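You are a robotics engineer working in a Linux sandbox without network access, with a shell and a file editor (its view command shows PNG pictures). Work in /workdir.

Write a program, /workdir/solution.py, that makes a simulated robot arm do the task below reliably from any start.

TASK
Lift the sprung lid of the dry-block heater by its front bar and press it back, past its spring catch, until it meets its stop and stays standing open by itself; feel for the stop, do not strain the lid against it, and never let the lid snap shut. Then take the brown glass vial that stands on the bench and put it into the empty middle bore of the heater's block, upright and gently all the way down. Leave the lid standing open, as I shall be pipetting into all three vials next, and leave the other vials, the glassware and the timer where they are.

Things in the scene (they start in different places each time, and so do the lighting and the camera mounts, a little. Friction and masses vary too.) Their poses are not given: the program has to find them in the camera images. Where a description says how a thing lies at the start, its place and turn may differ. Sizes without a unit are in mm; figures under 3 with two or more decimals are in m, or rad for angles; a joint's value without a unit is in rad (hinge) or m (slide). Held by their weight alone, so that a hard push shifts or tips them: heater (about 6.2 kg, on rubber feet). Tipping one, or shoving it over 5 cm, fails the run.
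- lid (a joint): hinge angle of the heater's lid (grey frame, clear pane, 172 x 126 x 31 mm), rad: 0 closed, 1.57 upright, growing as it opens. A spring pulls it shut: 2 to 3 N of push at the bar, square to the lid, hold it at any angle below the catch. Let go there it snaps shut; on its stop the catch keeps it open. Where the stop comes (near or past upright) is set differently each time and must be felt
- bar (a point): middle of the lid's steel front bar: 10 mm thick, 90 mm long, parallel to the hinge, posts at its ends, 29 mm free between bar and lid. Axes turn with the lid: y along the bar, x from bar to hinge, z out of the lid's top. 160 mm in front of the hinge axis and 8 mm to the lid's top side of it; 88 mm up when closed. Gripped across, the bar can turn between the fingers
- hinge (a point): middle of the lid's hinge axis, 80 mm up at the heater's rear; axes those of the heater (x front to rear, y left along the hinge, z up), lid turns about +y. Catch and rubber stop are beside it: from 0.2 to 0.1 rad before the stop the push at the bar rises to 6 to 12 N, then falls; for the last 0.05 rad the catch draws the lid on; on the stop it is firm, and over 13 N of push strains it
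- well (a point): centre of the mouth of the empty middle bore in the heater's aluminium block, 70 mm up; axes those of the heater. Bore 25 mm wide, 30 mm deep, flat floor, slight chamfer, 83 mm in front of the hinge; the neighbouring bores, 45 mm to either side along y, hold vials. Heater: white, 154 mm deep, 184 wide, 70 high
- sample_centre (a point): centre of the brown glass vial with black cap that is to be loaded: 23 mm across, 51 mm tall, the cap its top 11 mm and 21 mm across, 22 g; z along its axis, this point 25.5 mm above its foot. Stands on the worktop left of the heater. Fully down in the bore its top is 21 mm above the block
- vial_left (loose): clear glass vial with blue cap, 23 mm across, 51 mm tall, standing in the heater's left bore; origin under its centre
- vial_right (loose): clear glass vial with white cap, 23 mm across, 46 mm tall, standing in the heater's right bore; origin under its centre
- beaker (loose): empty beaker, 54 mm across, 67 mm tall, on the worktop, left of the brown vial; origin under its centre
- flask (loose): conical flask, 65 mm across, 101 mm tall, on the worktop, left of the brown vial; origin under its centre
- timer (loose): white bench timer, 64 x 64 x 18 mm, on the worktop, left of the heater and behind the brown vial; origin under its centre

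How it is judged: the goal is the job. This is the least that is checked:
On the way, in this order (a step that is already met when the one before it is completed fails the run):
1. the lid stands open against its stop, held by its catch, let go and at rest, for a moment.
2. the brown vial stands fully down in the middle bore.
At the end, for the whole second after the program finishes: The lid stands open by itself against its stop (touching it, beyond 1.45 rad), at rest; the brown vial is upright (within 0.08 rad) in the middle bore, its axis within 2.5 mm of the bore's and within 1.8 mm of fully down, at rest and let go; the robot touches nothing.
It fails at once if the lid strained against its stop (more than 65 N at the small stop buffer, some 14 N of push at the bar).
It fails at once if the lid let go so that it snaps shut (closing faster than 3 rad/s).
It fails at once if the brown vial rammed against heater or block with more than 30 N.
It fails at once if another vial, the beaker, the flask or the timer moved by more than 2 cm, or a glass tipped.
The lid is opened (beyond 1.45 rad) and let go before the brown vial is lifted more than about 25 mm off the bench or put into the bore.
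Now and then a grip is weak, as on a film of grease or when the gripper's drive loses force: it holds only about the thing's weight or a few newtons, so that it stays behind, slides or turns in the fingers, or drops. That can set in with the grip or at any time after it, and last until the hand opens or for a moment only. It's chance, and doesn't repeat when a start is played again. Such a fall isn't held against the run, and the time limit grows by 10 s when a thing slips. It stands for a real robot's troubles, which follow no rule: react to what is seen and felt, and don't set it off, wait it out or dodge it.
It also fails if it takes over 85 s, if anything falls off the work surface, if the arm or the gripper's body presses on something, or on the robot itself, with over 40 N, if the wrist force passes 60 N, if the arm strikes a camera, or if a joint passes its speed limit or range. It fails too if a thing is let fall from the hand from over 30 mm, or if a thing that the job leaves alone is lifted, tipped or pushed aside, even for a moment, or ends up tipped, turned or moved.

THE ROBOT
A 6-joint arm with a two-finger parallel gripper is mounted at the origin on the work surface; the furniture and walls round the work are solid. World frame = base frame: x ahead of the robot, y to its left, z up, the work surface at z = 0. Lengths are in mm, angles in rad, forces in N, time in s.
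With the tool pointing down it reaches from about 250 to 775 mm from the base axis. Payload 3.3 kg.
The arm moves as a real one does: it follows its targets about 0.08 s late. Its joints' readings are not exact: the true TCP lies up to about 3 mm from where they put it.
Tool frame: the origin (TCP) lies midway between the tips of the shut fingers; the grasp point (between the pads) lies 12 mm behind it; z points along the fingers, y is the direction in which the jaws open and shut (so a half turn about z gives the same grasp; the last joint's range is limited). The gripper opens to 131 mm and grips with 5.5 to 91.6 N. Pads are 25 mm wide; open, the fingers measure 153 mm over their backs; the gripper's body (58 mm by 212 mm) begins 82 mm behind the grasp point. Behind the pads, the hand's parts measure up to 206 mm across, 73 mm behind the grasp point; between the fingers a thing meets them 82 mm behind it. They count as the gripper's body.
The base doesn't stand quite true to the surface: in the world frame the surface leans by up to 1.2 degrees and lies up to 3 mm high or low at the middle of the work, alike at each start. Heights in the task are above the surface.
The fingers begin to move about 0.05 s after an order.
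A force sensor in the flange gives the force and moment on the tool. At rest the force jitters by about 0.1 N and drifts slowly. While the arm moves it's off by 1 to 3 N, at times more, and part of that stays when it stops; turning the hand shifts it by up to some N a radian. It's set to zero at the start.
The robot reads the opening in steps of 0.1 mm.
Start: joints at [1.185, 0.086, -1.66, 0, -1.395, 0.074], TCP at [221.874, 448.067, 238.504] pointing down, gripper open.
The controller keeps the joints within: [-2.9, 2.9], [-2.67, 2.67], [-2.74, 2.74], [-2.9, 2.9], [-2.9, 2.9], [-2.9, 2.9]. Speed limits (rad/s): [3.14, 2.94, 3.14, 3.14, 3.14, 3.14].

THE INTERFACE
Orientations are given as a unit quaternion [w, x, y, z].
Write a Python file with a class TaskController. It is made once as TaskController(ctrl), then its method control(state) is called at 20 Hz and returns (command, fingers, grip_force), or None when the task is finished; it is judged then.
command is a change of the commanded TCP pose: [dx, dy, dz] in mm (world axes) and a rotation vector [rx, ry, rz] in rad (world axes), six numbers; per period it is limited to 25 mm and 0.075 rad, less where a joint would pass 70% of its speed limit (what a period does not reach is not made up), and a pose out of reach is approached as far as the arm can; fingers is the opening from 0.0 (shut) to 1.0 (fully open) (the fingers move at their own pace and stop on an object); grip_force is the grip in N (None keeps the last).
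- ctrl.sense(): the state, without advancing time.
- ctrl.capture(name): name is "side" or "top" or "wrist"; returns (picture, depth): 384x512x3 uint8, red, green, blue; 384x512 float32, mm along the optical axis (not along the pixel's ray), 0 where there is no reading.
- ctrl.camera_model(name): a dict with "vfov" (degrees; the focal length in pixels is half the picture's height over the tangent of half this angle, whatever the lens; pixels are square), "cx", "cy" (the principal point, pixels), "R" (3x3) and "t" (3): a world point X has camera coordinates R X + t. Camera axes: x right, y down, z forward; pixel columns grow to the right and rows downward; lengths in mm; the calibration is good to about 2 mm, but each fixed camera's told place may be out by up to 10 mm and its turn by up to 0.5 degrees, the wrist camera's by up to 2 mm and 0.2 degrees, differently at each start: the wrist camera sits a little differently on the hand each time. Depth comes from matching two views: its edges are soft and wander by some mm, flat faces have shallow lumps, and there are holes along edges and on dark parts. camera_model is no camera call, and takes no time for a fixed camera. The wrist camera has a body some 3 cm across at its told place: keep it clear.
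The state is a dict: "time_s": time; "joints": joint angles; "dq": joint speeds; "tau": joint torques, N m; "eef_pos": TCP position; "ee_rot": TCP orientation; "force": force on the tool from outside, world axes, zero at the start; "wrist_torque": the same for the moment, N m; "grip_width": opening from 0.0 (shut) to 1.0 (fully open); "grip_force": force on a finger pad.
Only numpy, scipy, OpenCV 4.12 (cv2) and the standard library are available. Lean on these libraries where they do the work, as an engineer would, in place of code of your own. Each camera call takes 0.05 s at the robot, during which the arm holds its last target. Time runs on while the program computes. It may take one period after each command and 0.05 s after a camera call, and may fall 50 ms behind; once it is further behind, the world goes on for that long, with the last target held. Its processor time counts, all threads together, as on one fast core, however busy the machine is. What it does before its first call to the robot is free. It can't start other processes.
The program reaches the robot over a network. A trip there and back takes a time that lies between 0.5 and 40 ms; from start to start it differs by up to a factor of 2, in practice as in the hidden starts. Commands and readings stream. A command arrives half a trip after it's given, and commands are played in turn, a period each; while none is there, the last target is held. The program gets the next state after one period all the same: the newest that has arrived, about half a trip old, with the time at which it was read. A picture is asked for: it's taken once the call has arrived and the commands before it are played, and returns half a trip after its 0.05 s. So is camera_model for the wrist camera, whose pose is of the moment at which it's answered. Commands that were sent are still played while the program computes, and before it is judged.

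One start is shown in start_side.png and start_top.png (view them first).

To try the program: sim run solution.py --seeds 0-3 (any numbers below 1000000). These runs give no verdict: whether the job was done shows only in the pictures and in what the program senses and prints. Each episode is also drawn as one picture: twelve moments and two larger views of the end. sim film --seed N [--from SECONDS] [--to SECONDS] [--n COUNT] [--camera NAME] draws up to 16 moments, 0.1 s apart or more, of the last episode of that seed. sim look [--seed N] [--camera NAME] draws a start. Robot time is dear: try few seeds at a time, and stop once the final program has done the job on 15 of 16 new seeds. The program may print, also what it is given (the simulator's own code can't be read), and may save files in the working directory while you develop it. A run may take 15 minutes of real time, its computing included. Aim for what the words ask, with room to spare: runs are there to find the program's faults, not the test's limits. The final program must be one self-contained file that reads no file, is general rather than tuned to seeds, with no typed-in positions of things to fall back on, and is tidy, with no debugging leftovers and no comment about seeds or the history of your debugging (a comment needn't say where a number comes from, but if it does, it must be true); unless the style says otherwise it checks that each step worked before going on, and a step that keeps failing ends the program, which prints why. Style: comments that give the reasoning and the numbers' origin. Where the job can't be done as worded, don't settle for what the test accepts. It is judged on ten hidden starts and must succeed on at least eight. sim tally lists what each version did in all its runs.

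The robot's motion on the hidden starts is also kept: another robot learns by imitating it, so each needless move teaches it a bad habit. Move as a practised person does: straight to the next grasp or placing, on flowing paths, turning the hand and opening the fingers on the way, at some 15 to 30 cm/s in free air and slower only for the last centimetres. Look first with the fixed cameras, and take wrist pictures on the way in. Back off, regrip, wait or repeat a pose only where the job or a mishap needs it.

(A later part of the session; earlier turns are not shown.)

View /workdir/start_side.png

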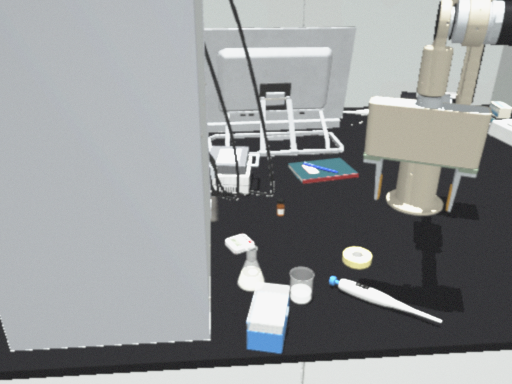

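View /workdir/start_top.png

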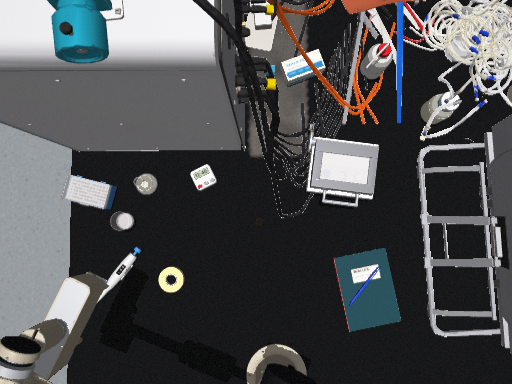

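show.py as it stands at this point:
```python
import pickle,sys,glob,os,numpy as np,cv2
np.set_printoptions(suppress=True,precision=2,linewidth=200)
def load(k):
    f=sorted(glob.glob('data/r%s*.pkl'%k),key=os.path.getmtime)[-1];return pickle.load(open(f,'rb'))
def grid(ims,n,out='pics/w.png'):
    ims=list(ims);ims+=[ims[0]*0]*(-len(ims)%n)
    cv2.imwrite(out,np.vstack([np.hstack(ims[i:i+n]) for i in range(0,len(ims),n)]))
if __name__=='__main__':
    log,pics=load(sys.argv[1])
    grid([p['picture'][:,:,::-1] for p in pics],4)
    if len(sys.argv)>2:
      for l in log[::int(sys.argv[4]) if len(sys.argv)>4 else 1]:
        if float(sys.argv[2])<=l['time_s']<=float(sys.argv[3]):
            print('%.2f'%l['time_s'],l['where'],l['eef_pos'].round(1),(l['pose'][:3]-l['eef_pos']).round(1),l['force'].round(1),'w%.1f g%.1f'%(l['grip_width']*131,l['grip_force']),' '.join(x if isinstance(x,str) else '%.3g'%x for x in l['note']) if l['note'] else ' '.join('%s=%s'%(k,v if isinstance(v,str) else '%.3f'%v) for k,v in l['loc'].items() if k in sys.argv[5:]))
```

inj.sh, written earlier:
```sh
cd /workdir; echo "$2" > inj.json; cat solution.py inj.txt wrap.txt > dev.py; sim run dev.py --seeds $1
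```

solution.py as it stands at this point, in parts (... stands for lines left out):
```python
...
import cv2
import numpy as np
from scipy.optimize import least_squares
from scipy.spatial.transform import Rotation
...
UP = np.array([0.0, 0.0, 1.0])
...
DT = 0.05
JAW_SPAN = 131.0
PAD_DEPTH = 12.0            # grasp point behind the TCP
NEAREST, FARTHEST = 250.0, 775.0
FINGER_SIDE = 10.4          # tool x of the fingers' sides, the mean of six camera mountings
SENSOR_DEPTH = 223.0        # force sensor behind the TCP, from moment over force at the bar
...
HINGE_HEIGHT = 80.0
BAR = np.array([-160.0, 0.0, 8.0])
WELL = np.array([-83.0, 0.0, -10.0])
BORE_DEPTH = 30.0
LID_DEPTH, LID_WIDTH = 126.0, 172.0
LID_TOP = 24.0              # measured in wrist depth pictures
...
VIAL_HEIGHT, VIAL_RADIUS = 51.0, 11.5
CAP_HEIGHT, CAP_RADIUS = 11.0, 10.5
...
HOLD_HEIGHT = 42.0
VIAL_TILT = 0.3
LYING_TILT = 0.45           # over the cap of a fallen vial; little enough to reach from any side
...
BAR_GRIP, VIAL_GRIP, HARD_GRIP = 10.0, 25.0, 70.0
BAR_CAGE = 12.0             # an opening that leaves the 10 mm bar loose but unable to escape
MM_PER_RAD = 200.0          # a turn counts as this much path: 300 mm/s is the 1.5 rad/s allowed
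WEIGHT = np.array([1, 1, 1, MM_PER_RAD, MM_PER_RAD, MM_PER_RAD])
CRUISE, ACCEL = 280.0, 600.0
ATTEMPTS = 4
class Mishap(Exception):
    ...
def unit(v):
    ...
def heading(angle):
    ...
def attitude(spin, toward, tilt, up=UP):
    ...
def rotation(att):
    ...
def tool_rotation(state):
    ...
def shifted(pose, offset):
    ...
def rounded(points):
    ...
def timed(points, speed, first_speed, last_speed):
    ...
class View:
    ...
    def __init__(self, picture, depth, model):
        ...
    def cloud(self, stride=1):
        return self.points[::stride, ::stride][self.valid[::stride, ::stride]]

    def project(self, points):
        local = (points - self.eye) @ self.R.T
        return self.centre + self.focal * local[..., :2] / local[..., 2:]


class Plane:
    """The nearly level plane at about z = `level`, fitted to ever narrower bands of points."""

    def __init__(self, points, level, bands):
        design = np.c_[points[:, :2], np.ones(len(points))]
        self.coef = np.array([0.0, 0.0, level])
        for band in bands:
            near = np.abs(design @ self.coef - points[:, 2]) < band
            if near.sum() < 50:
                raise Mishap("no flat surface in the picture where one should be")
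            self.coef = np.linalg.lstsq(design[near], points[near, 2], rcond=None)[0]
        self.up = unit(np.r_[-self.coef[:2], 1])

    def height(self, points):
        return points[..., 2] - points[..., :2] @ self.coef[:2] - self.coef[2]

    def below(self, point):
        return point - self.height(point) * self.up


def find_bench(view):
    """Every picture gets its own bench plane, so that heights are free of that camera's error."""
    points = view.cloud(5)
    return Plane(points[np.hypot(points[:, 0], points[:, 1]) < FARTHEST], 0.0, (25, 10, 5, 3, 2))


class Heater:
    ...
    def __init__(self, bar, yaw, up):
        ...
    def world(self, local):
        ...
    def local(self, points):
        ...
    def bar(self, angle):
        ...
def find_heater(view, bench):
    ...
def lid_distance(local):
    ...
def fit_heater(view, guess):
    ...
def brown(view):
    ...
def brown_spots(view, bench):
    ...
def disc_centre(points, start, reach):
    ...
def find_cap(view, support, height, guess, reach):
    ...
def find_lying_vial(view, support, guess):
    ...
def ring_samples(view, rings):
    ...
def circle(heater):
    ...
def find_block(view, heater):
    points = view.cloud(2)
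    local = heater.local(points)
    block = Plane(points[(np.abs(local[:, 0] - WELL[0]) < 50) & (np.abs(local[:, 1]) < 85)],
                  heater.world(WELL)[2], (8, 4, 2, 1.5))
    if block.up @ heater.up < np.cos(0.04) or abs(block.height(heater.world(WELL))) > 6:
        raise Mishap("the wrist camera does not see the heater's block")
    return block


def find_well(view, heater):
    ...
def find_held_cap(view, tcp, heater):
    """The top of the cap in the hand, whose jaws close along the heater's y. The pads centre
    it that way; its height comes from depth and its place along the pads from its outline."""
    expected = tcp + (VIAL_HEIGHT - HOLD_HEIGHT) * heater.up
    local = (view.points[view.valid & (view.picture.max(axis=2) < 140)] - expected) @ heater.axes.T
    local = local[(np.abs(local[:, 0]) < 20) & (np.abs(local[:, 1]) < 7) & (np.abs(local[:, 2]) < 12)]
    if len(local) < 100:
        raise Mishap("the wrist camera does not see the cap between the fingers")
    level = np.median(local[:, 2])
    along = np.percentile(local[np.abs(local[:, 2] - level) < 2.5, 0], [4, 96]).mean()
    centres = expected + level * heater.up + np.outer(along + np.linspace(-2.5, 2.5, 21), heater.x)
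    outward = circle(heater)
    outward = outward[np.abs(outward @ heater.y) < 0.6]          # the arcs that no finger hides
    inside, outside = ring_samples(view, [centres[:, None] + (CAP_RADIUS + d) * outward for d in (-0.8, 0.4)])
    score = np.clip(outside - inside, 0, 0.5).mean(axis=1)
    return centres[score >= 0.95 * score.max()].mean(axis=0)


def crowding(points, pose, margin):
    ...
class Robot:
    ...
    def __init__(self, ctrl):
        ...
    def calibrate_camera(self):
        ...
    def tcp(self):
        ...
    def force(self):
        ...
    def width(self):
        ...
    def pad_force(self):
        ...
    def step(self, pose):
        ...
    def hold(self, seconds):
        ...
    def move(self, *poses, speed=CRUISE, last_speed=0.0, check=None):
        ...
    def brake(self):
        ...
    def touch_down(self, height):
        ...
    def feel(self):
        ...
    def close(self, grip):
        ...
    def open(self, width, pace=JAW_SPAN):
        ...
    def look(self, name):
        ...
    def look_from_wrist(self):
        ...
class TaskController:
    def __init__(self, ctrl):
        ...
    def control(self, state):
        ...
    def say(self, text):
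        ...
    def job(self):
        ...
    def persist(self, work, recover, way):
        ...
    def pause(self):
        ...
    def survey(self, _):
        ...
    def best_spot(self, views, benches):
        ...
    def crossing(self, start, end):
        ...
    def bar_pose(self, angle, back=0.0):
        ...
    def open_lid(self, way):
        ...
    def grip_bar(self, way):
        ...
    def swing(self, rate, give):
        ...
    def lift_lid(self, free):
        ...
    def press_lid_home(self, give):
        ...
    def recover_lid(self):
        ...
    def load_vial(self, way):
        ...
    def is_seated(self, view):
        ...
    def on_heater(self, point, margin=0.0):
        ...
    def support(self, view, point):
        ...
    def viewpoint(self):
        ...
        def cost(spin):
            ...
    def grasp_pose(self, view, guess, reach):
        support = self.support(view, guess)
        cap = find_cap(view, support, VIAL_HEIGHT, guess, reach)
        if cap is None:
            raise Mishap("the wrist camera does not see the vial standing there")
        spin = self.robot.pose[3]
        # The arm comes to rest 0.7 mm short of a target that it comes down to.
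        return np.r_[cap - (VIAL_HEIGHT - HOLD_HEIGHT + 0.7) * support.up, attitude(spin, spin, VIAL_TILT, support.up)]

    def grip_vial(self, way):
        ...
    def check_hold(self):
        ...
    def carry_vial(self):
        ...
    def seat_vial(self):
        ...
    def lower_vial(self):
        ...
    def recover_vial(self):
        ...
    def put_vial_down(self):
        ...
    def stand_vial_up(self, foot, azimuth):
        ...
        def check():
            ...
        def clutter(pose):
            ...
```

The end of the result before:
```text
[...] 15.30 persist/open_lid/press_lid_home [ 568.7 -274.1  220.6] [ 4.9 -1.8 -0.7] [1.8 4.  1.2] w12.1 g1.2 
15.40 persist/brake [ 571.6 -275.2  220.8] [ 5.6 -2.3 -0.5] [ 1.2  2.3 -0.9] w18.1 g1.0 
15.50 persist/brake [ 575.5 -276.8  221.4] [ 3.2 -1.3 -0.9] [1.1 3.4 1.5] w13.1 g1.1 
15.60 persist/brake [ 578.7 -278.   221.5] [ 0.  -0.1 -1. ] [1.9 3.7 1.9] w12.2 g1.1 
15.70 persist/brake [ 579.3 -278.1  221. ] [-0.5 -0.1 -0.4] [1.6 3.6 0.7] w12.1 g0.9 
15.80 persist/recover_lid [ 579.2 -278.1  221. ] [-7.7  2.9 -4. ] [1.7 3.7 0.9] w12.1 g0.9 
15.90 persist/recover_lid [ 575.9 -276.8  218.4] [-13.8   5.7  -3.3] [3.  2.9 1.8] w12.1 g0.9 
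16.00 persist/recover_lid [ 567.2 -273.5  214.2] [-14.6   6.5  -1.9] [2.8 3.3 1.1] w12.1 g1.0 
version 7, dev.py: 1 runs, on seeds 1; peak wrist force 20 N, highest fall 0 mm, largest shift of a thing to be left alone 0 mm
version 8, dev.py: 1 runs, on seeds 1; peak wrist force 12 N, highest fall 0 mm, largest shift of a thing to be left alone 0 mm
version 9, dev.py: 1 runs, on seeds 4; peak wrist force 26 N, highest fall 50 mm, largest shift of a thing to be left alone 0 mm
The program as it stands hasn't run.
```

```bash
cd /workdir; python3 - <<'E'
s=open('solution.py').read()
a=s.index("class Plane:"); b=s.index("    def height(self, points)")
s=s[:a]+'''class Plane:
    """The nearly level plane within `reach` of z = `level` that holds the most points. A plain
    fit would lean towards low clutter, so it starts from the best of many sampled triples."""

    def __init__(self, points, level, reach, band):
        points = points[np.abs(points[:, 2] - level) < reach]
        if len(points) < 100:
            raise Mishap("no flat surface in the picture where one should be")
        points = points[::len(points) // 2000 + 1]
        design, z = np.c_[points[:, :2], np.ones(len(points))], points[:, 2]
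        triples = np.random.default_rng(0).integers(len(points), size=(150, 3))
        trials = (np.linalg.pinv(design[triples]) @ z[triples][..., None])[..., 0]
        votes = (np.abs(trials @ design.T - z) < band).sum(axis=1)
        self.coef = trials[np.argmax(votes * (np.hypot(*trials[:, :2].T) < 0.04))]   # 1.2 degrees and the errors
        for _ in range(3):
            near = np.abs(design @ self.coef - z) < band
            self.coef = np.linalg.lstsq(design[near], z[near], rcond=None)[0]
        self.up = unit(np.r_[-self.coef[:2], 1])

'''+s[b:]
s=s.replace('''    return Plane(points[np.hypot(points[:, 0], points[:, 1]) < FARTHEST], 0.0, (25, 10, 5, 3, 2))''',
'''    band = max(1.5, view.eye[2] / 300)          # depth noise: 0.7 mm at the wrist, 2 mm from above
    return Plane(points[np.hypot(points[:, 0], points[:, 1]) < FARTHEST], 0.0, 25, band)''')
s=s.replace("heater.world(WELL)[2], (8, 4, 2, 1.5))","heater.world(WELL)[2], 8, 1.5)")
s=s.replace('''        # The arm comes to rest 0.7 mm short of a target that it comes down to.
''','').replace("(VIAL_HEIGHT - HOLD_HEIGHT + 0.7)","(VIAL_HEIGHT - HOLD_HEIGHT)")
open('solution.py','w').write(s)
E
cat > t9.py <<'E'
from solution import *
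from show import *
import time
for f in sorted(glob.glob('data/r*.pkl'),key=os.path.getmtime):
    log,pics=pickle.load(open(f,'rb'));o=[]
    for p in pics:
        v=View(p['picture'],p['depth'],p['model']);t=time.time();b=find_bench(v);o.append('%s(%d,%d|%.0f)'%(p['name'][0],b.up[0]*1000,b.up[1]*1000,b.height(np.array([450,0,0.]))))
    print(f,' '.join(o),round(time.time()-t,4))
E
python3 t9.py; sh inj.sh 4 '{"weak":120,"offset":[2.2,2.2,0]}'
```

```text
data/r76148_21291.pkl t(-4,6|-5) s(-9,6|8) w(-2,0|-2) w(1,7|2) w(1,7|2) w(1,7|2) t(-7,7|-6) w(-4,2|-0) w(-4,2|-0) w(-1,0|-2) w(-2,0|-2) 0.0018
data/r76148_21391.pkl t(-4,6|-5) s(-9,6|8) w(-3,0|-2) w(1,7|2) w(0,7|2) w(1,7|2) t(-7,8|-6) w(-6,3|-0) w(-6,3|-0) w(-3,0|-1) w(-4,1|-1) 0.0026
data/r67507_21667.pkl t(0,10|12) s(-7,7|2) w(-5,0|-1) w(-4,4|1) w(-4,2|-1) 0.0023
data/r67507_21721.pkl t(0,10|12) s(-7,7|2) w(-5,0|-1) w(-3,4|1) 0.0025
data/r68457_21833.pkl t(-1,3|2) s(0,11|-1) w(-3,0|-3) w(-3,-1|-4) w(-2,-2|-5) w(1,5|-1) w(-1,2|-2) 0.0018
data/r68457_22197.pkl w(3,10|-1) t(0,4|2) s(0,10|-1) w(-4,-1|-3) w(-1,5|-1) w(0,5|-1) w(-1,2|-2) w(-1,2|-2) 0.002
data/r69866_22449.pkl w(3,11|2) t(0,10|12) s(2,4|5) w(-5,0|-1) w(-7,1|0) w(-4,1|1) w(1,5|2) w(1,6|2) w(0,4|3) s(0,8|3) t(-3,10|12) w(0,2|3) w(0,2|3) w(1,4|3) w(1,5|2) w(-4,2|-0) w(1,5|3) w(0,4|3) w(0,5|2) w(-4,2|-0) w(1,5|3) w(0,4|3) w(1,5|2) w(-5,2|0) 0.0021
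seed 4: ran (45.83 s)
  peaks (forces smoothed over 0.04 s; joint_speed as a share of its limit): {'wrist_N': 22.36, 'joint_speed': 0.34}
  printed:
      9.3 s  lid on its stop at 1.79 rad, after a catch of 10 N
    second look [ 1.11955818e+00 -8.59259306e-01 -1.27888116e-02  0.00000000e+00
     -4.56885175e-04 -3.68352403e-04]
    width 21.390608324439707 [-0.07737989 -0.03999302 -0.00124086]
     16.1 s  mishap: the grip on the vial is weak
    second look [ 1.19819453e+00 -3.12191914e-01  8.03339051e-01  0.00000000e+00
     -5.64407863e-04  2.45336535e-04]
    width 21.390608324439707 [-0.11225475  0.05639286  0.04737135]
     22.0 s  mishap: the grip on the vial is weak
    second look [ 7.65533569e-01 -2.39982505e-01  7.81653322e-01  0.00000000e+00
     -1.67598028e-04  1.17994255e-05]
    width 21.26478121664888 [-0.11477997  0.05039347  0.05038   ]
     26.8 s  mishap: the grip on the vial is weak
    second look [ 9.83230604e-01  6.20452417e-02  8.94882722e-01  0.00000000e+00
     -7.09400095e-04 -6.22914002e-04]
    width 21.390608324439707 [-0.11373285  0.06436967  0.05057461]
    well [-1.86875916 -1.28673323  0.43131237] hang [  0.09760307  -0.07055312 -41.84098872]
     36.6 s  the vial touched 0.1 mm down; moving it over [18.1718889   2.40126425  0.02803562]
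     38.5 s  the vial touched 0.2 mm down; moving it over [13.95740321 -7.0186694   0.0342085 ]
     40.5 s  the vial touched 0.4 mm down; moving it over [ 1.39421736  8.81963651 -0.01019847]
     42.5 s  the vial touched 1.4 mm down; moving it over [-4.11405701 26.80087123 -0.04545249]
     44.4 s  the vial touched 2.3 mm down; moving it over [60.43857406  4.42139319  0.09834313]
     44.5 s  giving up: the vial does not go into the bore
    saved r69866_22565
seed 4 drawn, picture: /workdir/pics/film_15_4.png
1 run
```

```bash
cd /workdir; python3 show.py '' 35.0 44.5 2 | cut -c1-130 | sed 's/persist.load_vial.//'; sim film --seed 4 --from 34.5 --to 44.5 --n 8 --camera wrist
```

```bash
cd /workdir; ls -t pics | head -3
```

```text
35.00 seat_vial/lower_vial [ 512.3 -260.8  119.9] [-0.1  1.7 -3.7] [ 1.   3.4 -0.6] w21.4 g25.0 
35.10 seat_vial/lower_vial [ 512.2 -260.3  117.9] [-0.   1.3 -3.2] [ 0.7  3.3 -0.4] w21.4 g25.0 
35.20 seat_vial/lower_vial [ 512.1 -259.8  116.2] [ 0.1  0.8 -2.8] [ 0.1  3.1 -0.3] w21.4 g25.0 
35.30 seat_vial/lower_vial [ 512.2 -259.4  114.7] [ 0.   0.4 -2.7] [ 0.6  3.1 -0.8] w21.4 g25.0 
35.40 seat_vial/hold [ 512.6 -259.4  113.5] [-0.4  0.3 -2.3] [-1.2  3.   5.7] w21.4 g25.0 
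35.50 seat_vial/hold [ 513.5 -259.8  113.4] [-1.3  0.8 -2.2] [-1.4  3.6  9.5] w21.4 g25.0 
35.60 seat_vial/feel/hold [ 513.6 -259.9  113.4] [-1.4  0.8 -2.2] [-1.7  3.1  9.1] w21.4 g25.0 
35.70 seat_vial/feel/hold [ 513.6 -259.9  113.4] [-1.4  0.8 -2.1] [-1.7  3.1  9.3] w21.4 g25.0 
35.80 seat_vial/move [ 513.6 -259.8  113.4] [-1.4  0.8 -1.1] [-1.7  3.4  9.1] w21.4 g25.0 
35.90 seat_vial/move [ 513.6 -259.9  113.4] [-1.4  0.8  2.4] [-1.8  3.2  9.4] w21.4 g25.0 
36.00 seat_vial/move [ 513.6 -259.8  113.4] [-1.4  0.8  4.3] [-1.   2.8  9.4] w21.4 g25.0 
36.10 seat_vial/hold [ 512.1 -259.2  113.4] [0.2 0.2 4.8] [-0.4  3.9  4.6] w21.4 g25.0 
36.20 seat_vial/hold [ 511.  -258.8  113.6] [ 1.2 -0.3  4.6] [1.2 3.5 1. ] w21.4 g25.0 
36.30 seat_vial/hold [ 510.5 -258.4  114.3] [ 1.7 -0.7  4. ] [ 0.9  3.5 -0.7] w21.4 g25.0 
36.40 seat_vial/feel/hold [ 511.1 -258.5  115.7] [ 1.1 -0.6  2.5] [ 0.8  3.3 -1. ] w21.4 g25.0 
36.50 seat_vial/feel/hold [ 511.8 -258.7  117.2] [ 0.4 -0.3  1.1] [ 0.8  3.2 -1. ] w21.4 g25.0 
36.60 seat_vial/move [ 512.1 -258.8  117.9] [-0.3 -0.3  0.3] [ 0.4  3.5 -0.8] w21.4 g25.0 
36.70 seat_vial/move [ 512.2 -258.9  118.3] [-1.4 -0.4 -0.1] [ 0.5  3.5 -1.7] w21.4 g25.0 
36.80 seat_vial/lower_vial [ 512.4 -259.   119.3] [-1.7 -0.3 -2.5] [ 0.5  3.4 -0.9] w21.4 g25.0 
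36.90 seat_vial/lower_vial [ 512.6 -259.   120. ] [-1.8 -0.2 -4.5] [ 0.7  3.4 -1.3] w21.4 g25.0 
37.00 seat_vial/lower_vial [ 512.3 -258.9  119.7] [-1.5 -0.3 -5.6] [ 0.8  3.  -1.3] w21.4 g25.0 
37.10 seat_vial/lower_vial [ 511.9 -258.8  118.5] [-1.2 -0.5 -5.9] [ 0.8  3.3 -1.5] w21.4 g25.0 
37.20 seat_vial/lower_vial [ 511.9 -258.6  116.7] [-1.1 -0.7 -5.5] [ 0.8  3.6 -1.4] w21.4 g25.0 
37.30 seat_vial/lower_vial [ 511.6 -258.4  114.1] [-0.9 -0.9 -4.3] [-0.3  3.3 -1. ] w21.4 g25.0 
37.40 seat_vial/hold [ 512.8 -258.9  113.2] [-2.  -0.4 -3.4] [-0.9  2.9 13. ] w21.4 g25.0 
37.50 seat_vial/feel/hold [ 513.3 -259.1  113.1] [-2.5 -0.1 -3.3] [-0.9  1.9 12.3] w21.4 g25.0 
37.60 seat_vial/feel/hold [ 513.2 -259.1  113.1] [-2.5 -0.1 -3.3] [-1.2  2.2 12. ] w21.4 g25.0 
37.70 seat_vial/feel/hold [ 513.2 -259.1  113.1] [-2.5 -0.1 -3.3] [-1.1  2.2 12.4] w21.4 g25.0 
37.80 seat_vial/move [ 513.3 -259.1  113.1] [-2.5 -0.1 -0.4] [-1.1  2.2 12.4] w21.4 g25.0 
37.90 seat_vial/move [ 513.2 -259.1  113.1] [-2.5 -0.1  2.5] [-1.2  2.1 12.2] w21.4 g25.0 
38.00 seat_vial/move [ 512.6 -258.8  113.1] [-1.9 -0.4  3.7] [-0.4  1.8 10.7] w21.4 g25.0 
38.10 seat_vial/hold [ 511.2 -258.2  113.5] [-0.5 -1.   3.4] [0.4 2.5 6.3] w21.4 g25.0 
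38.20 seat_vial/hold [ 510.8 -258.1  113.5] [-0.1 -1.2  3.3] [0.8 2.5 5. ] w21.4 g25.0 
38.30 seat_vial/feel/hold [ 510.8 -258.1  113.5] [-0.1 -1.2  3.3] [0.7 2.2 5. ] w21.4 g25.0 
38.40 seat_vial/feel/hold [ 510.8 -258.1  113.5] [-0.1 -1.2  3.3] [0.7 2.4 4.7] w21.4 g25.0 
38.50 seat_vial/feel/hold [ 510.8 -258.1  113.5] [-0.1 -1.2  3.3] [0.7 2.4 5.2] w21.4 g25.0 
38.60 seat_vial/move [ 510.8 -258.1  113.5] [-1.1 -0.7  3.3] [0.7 2.4 4.9] w21.4 g25.0 
38.70 seat_vial/lower_vial [ 510.8 -258.   113.7] [-1.4 -0.5  2.4] [1.  2.5 0.8] w21.4 g25.0 
38.80 seat_vial/lower_vial [ 510.3 -257.8  114.8] [-0.9 -0.7 -0.1] [-0.3  3.3 -1.3] w21.4 g25.0 
38.90 seat_vial/lower_vial [ 510.3 -258.1  115.4] [-0.8 -0.5 -2. ] [ 0.3  3.5 -1.3] w21.4 g25.0 
39.00 seat_vial/lower_vial [ 509.3 -258.   114.5] [ 0.1 -0.6 -2.6] [ 0.1  3.2 -0.9] w21.4 g25.0 
39.10 seat_vial/lower_vial [ 509.  -258.   113.8] [ 0.4 -0.6 -3.2] [1.2 3.5 0.9] w21.4 g25.0 
39.20 seat_vial/lower_vial [ 509.8 -258.4  113.6] [-0.4 -0.2 -4.5] [0.2 3.9 1.9] w21.4 g25.0 
39.30 seat_vial/hold [ 510.7 -258.8  113.2] [-1.3  0.3 -4.8] [-0.1  3.3  7.6] w21.4 g25.0 
39.40 seat_vial/hold [ 511.7 -259.4  112.8] [-2.3  0.8 -4.4] [ 0.3  2.4 12. ] w21.4 g25.0 
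39.50 seat_vial/feel/hold [ 511.9 -259.5  112.7] [-2.5  0.9 -4.3] [ 0.6  2.8 11.7] w21.4 g25.0 
39.60 seat_vial/feel/hold [ 511.9 -259.5  112.7] [-2.5  0.9 -4.3] [ 0.5  2.9 11.4] w21.4 g25.0 
39.70 seat_vial/move [ 511.9 -259.4  112.7] [-2.5  0.9 -3.3] [ 0.7  2.9 11.8] w21.4 g25.0 
39.80 seat_vial/move [ 511.9 -259.4  112.7] [-2.5  0.9  0.2] [ 0.4  2.8 11.7] w21.4 g25.0 
39.90 seat_vial/move [ 511.8 -259.4  112.7] [-2.4  0.9  2.2] [ 1.1  2.8 12. ] w21.4 g25.0 
40.00 seat_vial/hold [ 510.5 -258.9  113.1] [-1.1  0.3  2.4] [1.1 3.5 9.4] w21.4 g25.0 
40.10 seat_vial/hold [ 509.5 -258.5  113.4] [-0.1 -0.1  2.1] [1.1 3.6 7.1] w21.4 g25.0 
40.20 seat_vial/hold [ 509.5 -258.4  113.4] [-0.1 -0.2  2. ] [1.2 3.5 7.2] w21.4 g25.0 
40.30 seat_vial/feel/hold [ 509.4 -258.4  113.4] [-0.  -0.1  2.1] [1.1 3.7 6.9] w21.4 g25.0 
40.40 seat_vial/feel/hold [ 509.5 -258.4  113.4] [-0.  -0.2  2. ] [1.5 3.9 6.7] w21.4 g25.0 
40.50 seat_vial/move [ 509.5 -258.4  113.4] [-0.1 -0.6  2.1] [1.4 3.5 7. ] w21.4 g25.0 
40.60 seat_vial/move [ 509.4 -258.4  113.4] [-0.3 -1.6  2. ] [1.6 4.1 7. ] w21.4 g25.0 
40.70 seat_vial/lower_vial [ 509.2 -258.8  113.5] [-0.1 -1.2  0.6] [2.2 6.2 5.1] w21.4 g25.0 
40.80 seat_vial/lower_vial [ 509.1 -259.   113.5] [ 0.  -1.1 -0.8] [2.6 6.7 5.1] w21.4 g25.0 
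40.90 seat_vial/lower_vial [ 509.1 -259.   113.4] [ 0.1 -1.1 -2.2] [2.8 6.6 5.1] w21.4 g25.0 
41.00 seat_vial/lower_vial [ 509.3 -259.1  113.4] [-0.1 -1.  -3.6] [1.9 6.7 5.1] w21.4 g25.0 
41.10 seat_vial/lower_vial [ 510.3 -259.5  113.1] [-1.1 -0.6 -4.7] [1.7 5.8 7.9] w21.4 g25.0 
41.20 seat_vial/lower_vial [ 511.3 -259.9  112.8] [-2.1 -0.1 -6.1] [ 1.5  5.4 11.5] w21.4 g25.0 
41.30 seat_vial/hold [ 512.2 -260.4  112.3] [-3.   0.3 -7. ] [ 1.9  3.4 12.8] w21.4 g25.0 
41.40 seat_vial/hold [ 513.5 -261.2  111.7] [-4.3  1.1 -6.3] [ 2.6  2.3 16.8] w21.4 g25.0 
41.50 seat_vial/feel/hold [ 513.7 -261.5  111.4] [-4.5  1.4 -6.1] [ 2.3  1.4 15.3] w21.4 g25.0 
41.60 seat_vial/feel/hold [ 513.7 -261.5  111.4] [-4.5  1.5 -6.1] [ 2.4  1.5 15.5] w21.4 g25.0 
41.70 seat_vial/move [ 513.7 -261.6  111.4] [-4.5  1.5 -5.1] [ 2.7  1.6 15.4] w21.4 g25.0 
41.80 seat_vial/move [ 513.7 -261.5  111.4] [-4.5  1.5 -1.5] [ 2.7  1.2 15.5] w21.4 g25.0 
41.90 seat_vial/move [ 513.7 -261.5  111.4] [-4.5  1.5  0.3] [ 3.   1.1 15.7] w21.4 g25.0 
42.00 seat_vial/hold [ 512.4 -261.   111.8] [-3.2  0.9  0.6] [ 2.9  2.  15.1] w21.4 g25.0 
42.10 seat_vial/hold [ 511.3 -260.5  112.1] [-2.2  0.5  0.2] [ 2.7  2.6 12.3] w21.4 g25.0 
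42.20 seat_vial/hold [ 511.3 -260.5  112.2] [-2.1  0.4  0.1] [ 2.7  2.6 13.1] w21.4 g25.0 
42.30 seat_vial/feel/hold [ 511.3 -260.5  112.2] [-2.1  0.4  0.1] [ 2.4  2.8 13. ] w21.4 g25.0 
42.40 seat_vial/feel/hold [ 511.3 -260.5  112.2] [-2.1  0.4  0.2] [ 2.6  2.7 13. ] w21.4 g25.0 
42.50 seat_vial/move [ 511.3 -260.5  112.2] [-2.  -0.   0.1] [ 2.8  2.7 13.1] w21.4 g25.0 
42.60 seat_vial/move [ 511.3 -260.5  112.2] [-1.8 -1.   0.2] [ 2.7  2.9 13. ] w21.4 g25.0 
42.70 seat_vial/lower_vial [ 510.9 -261.   112.3] [-1.5 -0.5 -1.4] [3.5 6.1 9.6] w21.4 g25.1 
42.80 seat_vial/lower_vial [ 510.8 -261.2  112.4] [-1.4 -0.3 -2.9] [3.8 6.2 9.2] w21.4 g25.1 
42.90 seat_vial/lower_vial [ 510.8 -261.2  112.4] [-1.4 -0.3 -4.3] [3.6 6.3 9.5] w21.4 g25.1 
43.00 seat_vial/lower_vial [ 511.2 -261.3  112.1] [-1.8 -0.1 -6. ] [ 4.   5.8 12.2] w21.4 g25.2 
43.10 seat_vial/lower_vial [ 512.3 -261.8  111.7] [-2.9  0.3 -9.1] [ 4.   5.2 15.6] w21.4 g25.2 
43.20 seat_vial/hold [ 514.  -262.7  110.8] [-4.6  1.2 -8.3] [ 2.7  1.9 17.8] w21.4 g25.2 
43.30 seat_vial/feel/hold [ 515.1 -263.5  109.7] [-5.7  2.  -7.1] [ 5.3  0.5 17.8] w21.4 g25.1 
43.40 seat_vial/feel/hold [ 515.1 -263.5  109.5] [-5.7  2.  -6.9] [ 4.9  1.  16.7] w21.4 g25.1 
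43.50 seat_vial/feel/hold [ 515.1 -263.5  109.5] [-5.7  2.  -6.9] [ 4.7  1.1 16.8] w21.4 g25.1 
43.60 seat_vial/move [ 515.1 -263.5  109.5] [-5.7  2.  -4.1] [ 5.   1.  16.4] w21.4 g25.1 
43.70 seat_vial/move [ 515.1 -263.5  109.5] [-5.7  2.  -1.1] [ 4.7  1.2 16.5] w21.4 g25.1 
43.80 seat_vial/move [ 514.6 -263.3  109.7] [-5.2  1.8 -0.1] [ 6.5  0.7 17.5] w21.4 g25.1 
43.90 seat_vial/hold [ 513.1 -262.7  110.2] [-3.7  1.2 -0.7] [ 5.6  1.3 14.4] w21.4 g25.1 
44.00 seat_vial/hold [ 512.7 -262.5  110.5] [-3.3  1.  -0.9] [ 5.5  1.8 14.5] w21.5 g25.1 
44.10 seat_vial/feel/hold [ 512.7 -262.5  110.5] [-3.3  1.  -0.9] [ 5.7  2.1 14.7] w21.5 g25.1 
44.20 seat_vial/feel/hold [ 512.7 -262.5  110.5] [-3.3  1.  -0.9] [ 5.5  1.8 14.7] w21.5 g25.1 
44.30 seat_vial/feel/hold [ 512.7 -262.5  110.5] [-3.3  1.  -0.9] [ 5.6  2.1 14.8] w21.5 g25.1 
44.40 seat_vial/move [ 512.7 -262.5  110.5] [-4.4  0.9 -0.9] [ 5.5  1.9 14.5] w21.5 g25.1 
44.50  [ 512.6 -262.5  110.6] [-4.7  0.9 -1. ] [ 5.2  3.1 11.8] w21.5 g25.1 
picture: /workdir/pics/part_1_4.png
```

```text
part_1_4.png
w.png
film_15_4.png
```

```bash
cd /workdir; cat > t7.py <<'E'
from solution import *
from show import *
for key,cases in(('68457_21833',[((25.1,25.36),(25.4,25.5)),((25.1,25.36),(25.6,25.95))]),('69866_22565',[((35.05,35.32),(35.38,35.47)),((35.05,35.32),(35.5,35.8)),((37.05,37.27),(37.33,37.42)),((37.05,37.27),(37.5,37.8)),((38.8,39.02),(39.28,39.37)),((38.8,39.02),(39.5,39.7))])):
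  log,pics=load(key)
  for ta,tb in cases:
    a=[l for l in log if ta[0]<l['time_s']<ta[1]];b=[l for l in log if tb[0]<l['time_s']<tb[1]]
    F=np.mean([l['force'] for l in b],0)-np.mean([l['force'] for l in a],0);M=np.mean([l['wrist_torque'] for l in b],0)-np.mean([l['wrist_torque'] for l in a],0)
    R=tool_rotation(b[0]);print(key,tb,F,[np.cross(UP,M*1000-np.cross(L*R.apply(UP)-42*UP,F))[:2]/F[2] for L in(223,235,247)])
E
python3 t7.py
```

```text
68457_21833 (25.4, 25.5) [0.07 0.6  3.92] [array([25.71, -9.42]), array([ 21.91, -11.21]), array([ 18.12, -13.  ])]
68457_21833 (25.6, 25.95) [0.54 0.07 5.18] [array([ 6.38, -2.62]), array([ 1.58, -2.79]), array([-3.23, -2.97])]
69866_22565 (35.38, 35.47) [-1.75 -0.11  7.45] [array([25.39, -0.22]), array([24.76,  1.42]), array([24.14,  3.05])]
69866_22565 (35.5, 35.8) [-2.14 -0.03  9.77] [array([17.29, -1.55]), array([16.46, -0.04]), array([15.63,  1.47])]
69866_22565 (37.33, 37.42) [-1.68 -0.64 12.64] [array([ 7.86, -0.72]), array([6.06, 1.32]), array([4.25, 3.35])]
69866_22565 (37.5, 37.8) [-1.67 -1.36 13.43] [array([6.24, 5.61]), array([4.29, 8.25]), array([ 2.35, 10.88])]
69866_22565 (39.28, 39.37) [-0.24 -0.23 10.02] [array([-2.43,  4.24]), array([-5.51,  5.98]), array([-8.59,  7.72])]
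69866_22565 (39.5, 39.7) [ 0.34 -0.37 12.71] [array([-8.46,  3.02]), array([-12.15,   4.84]), array([-15.83,   6.66])]
```

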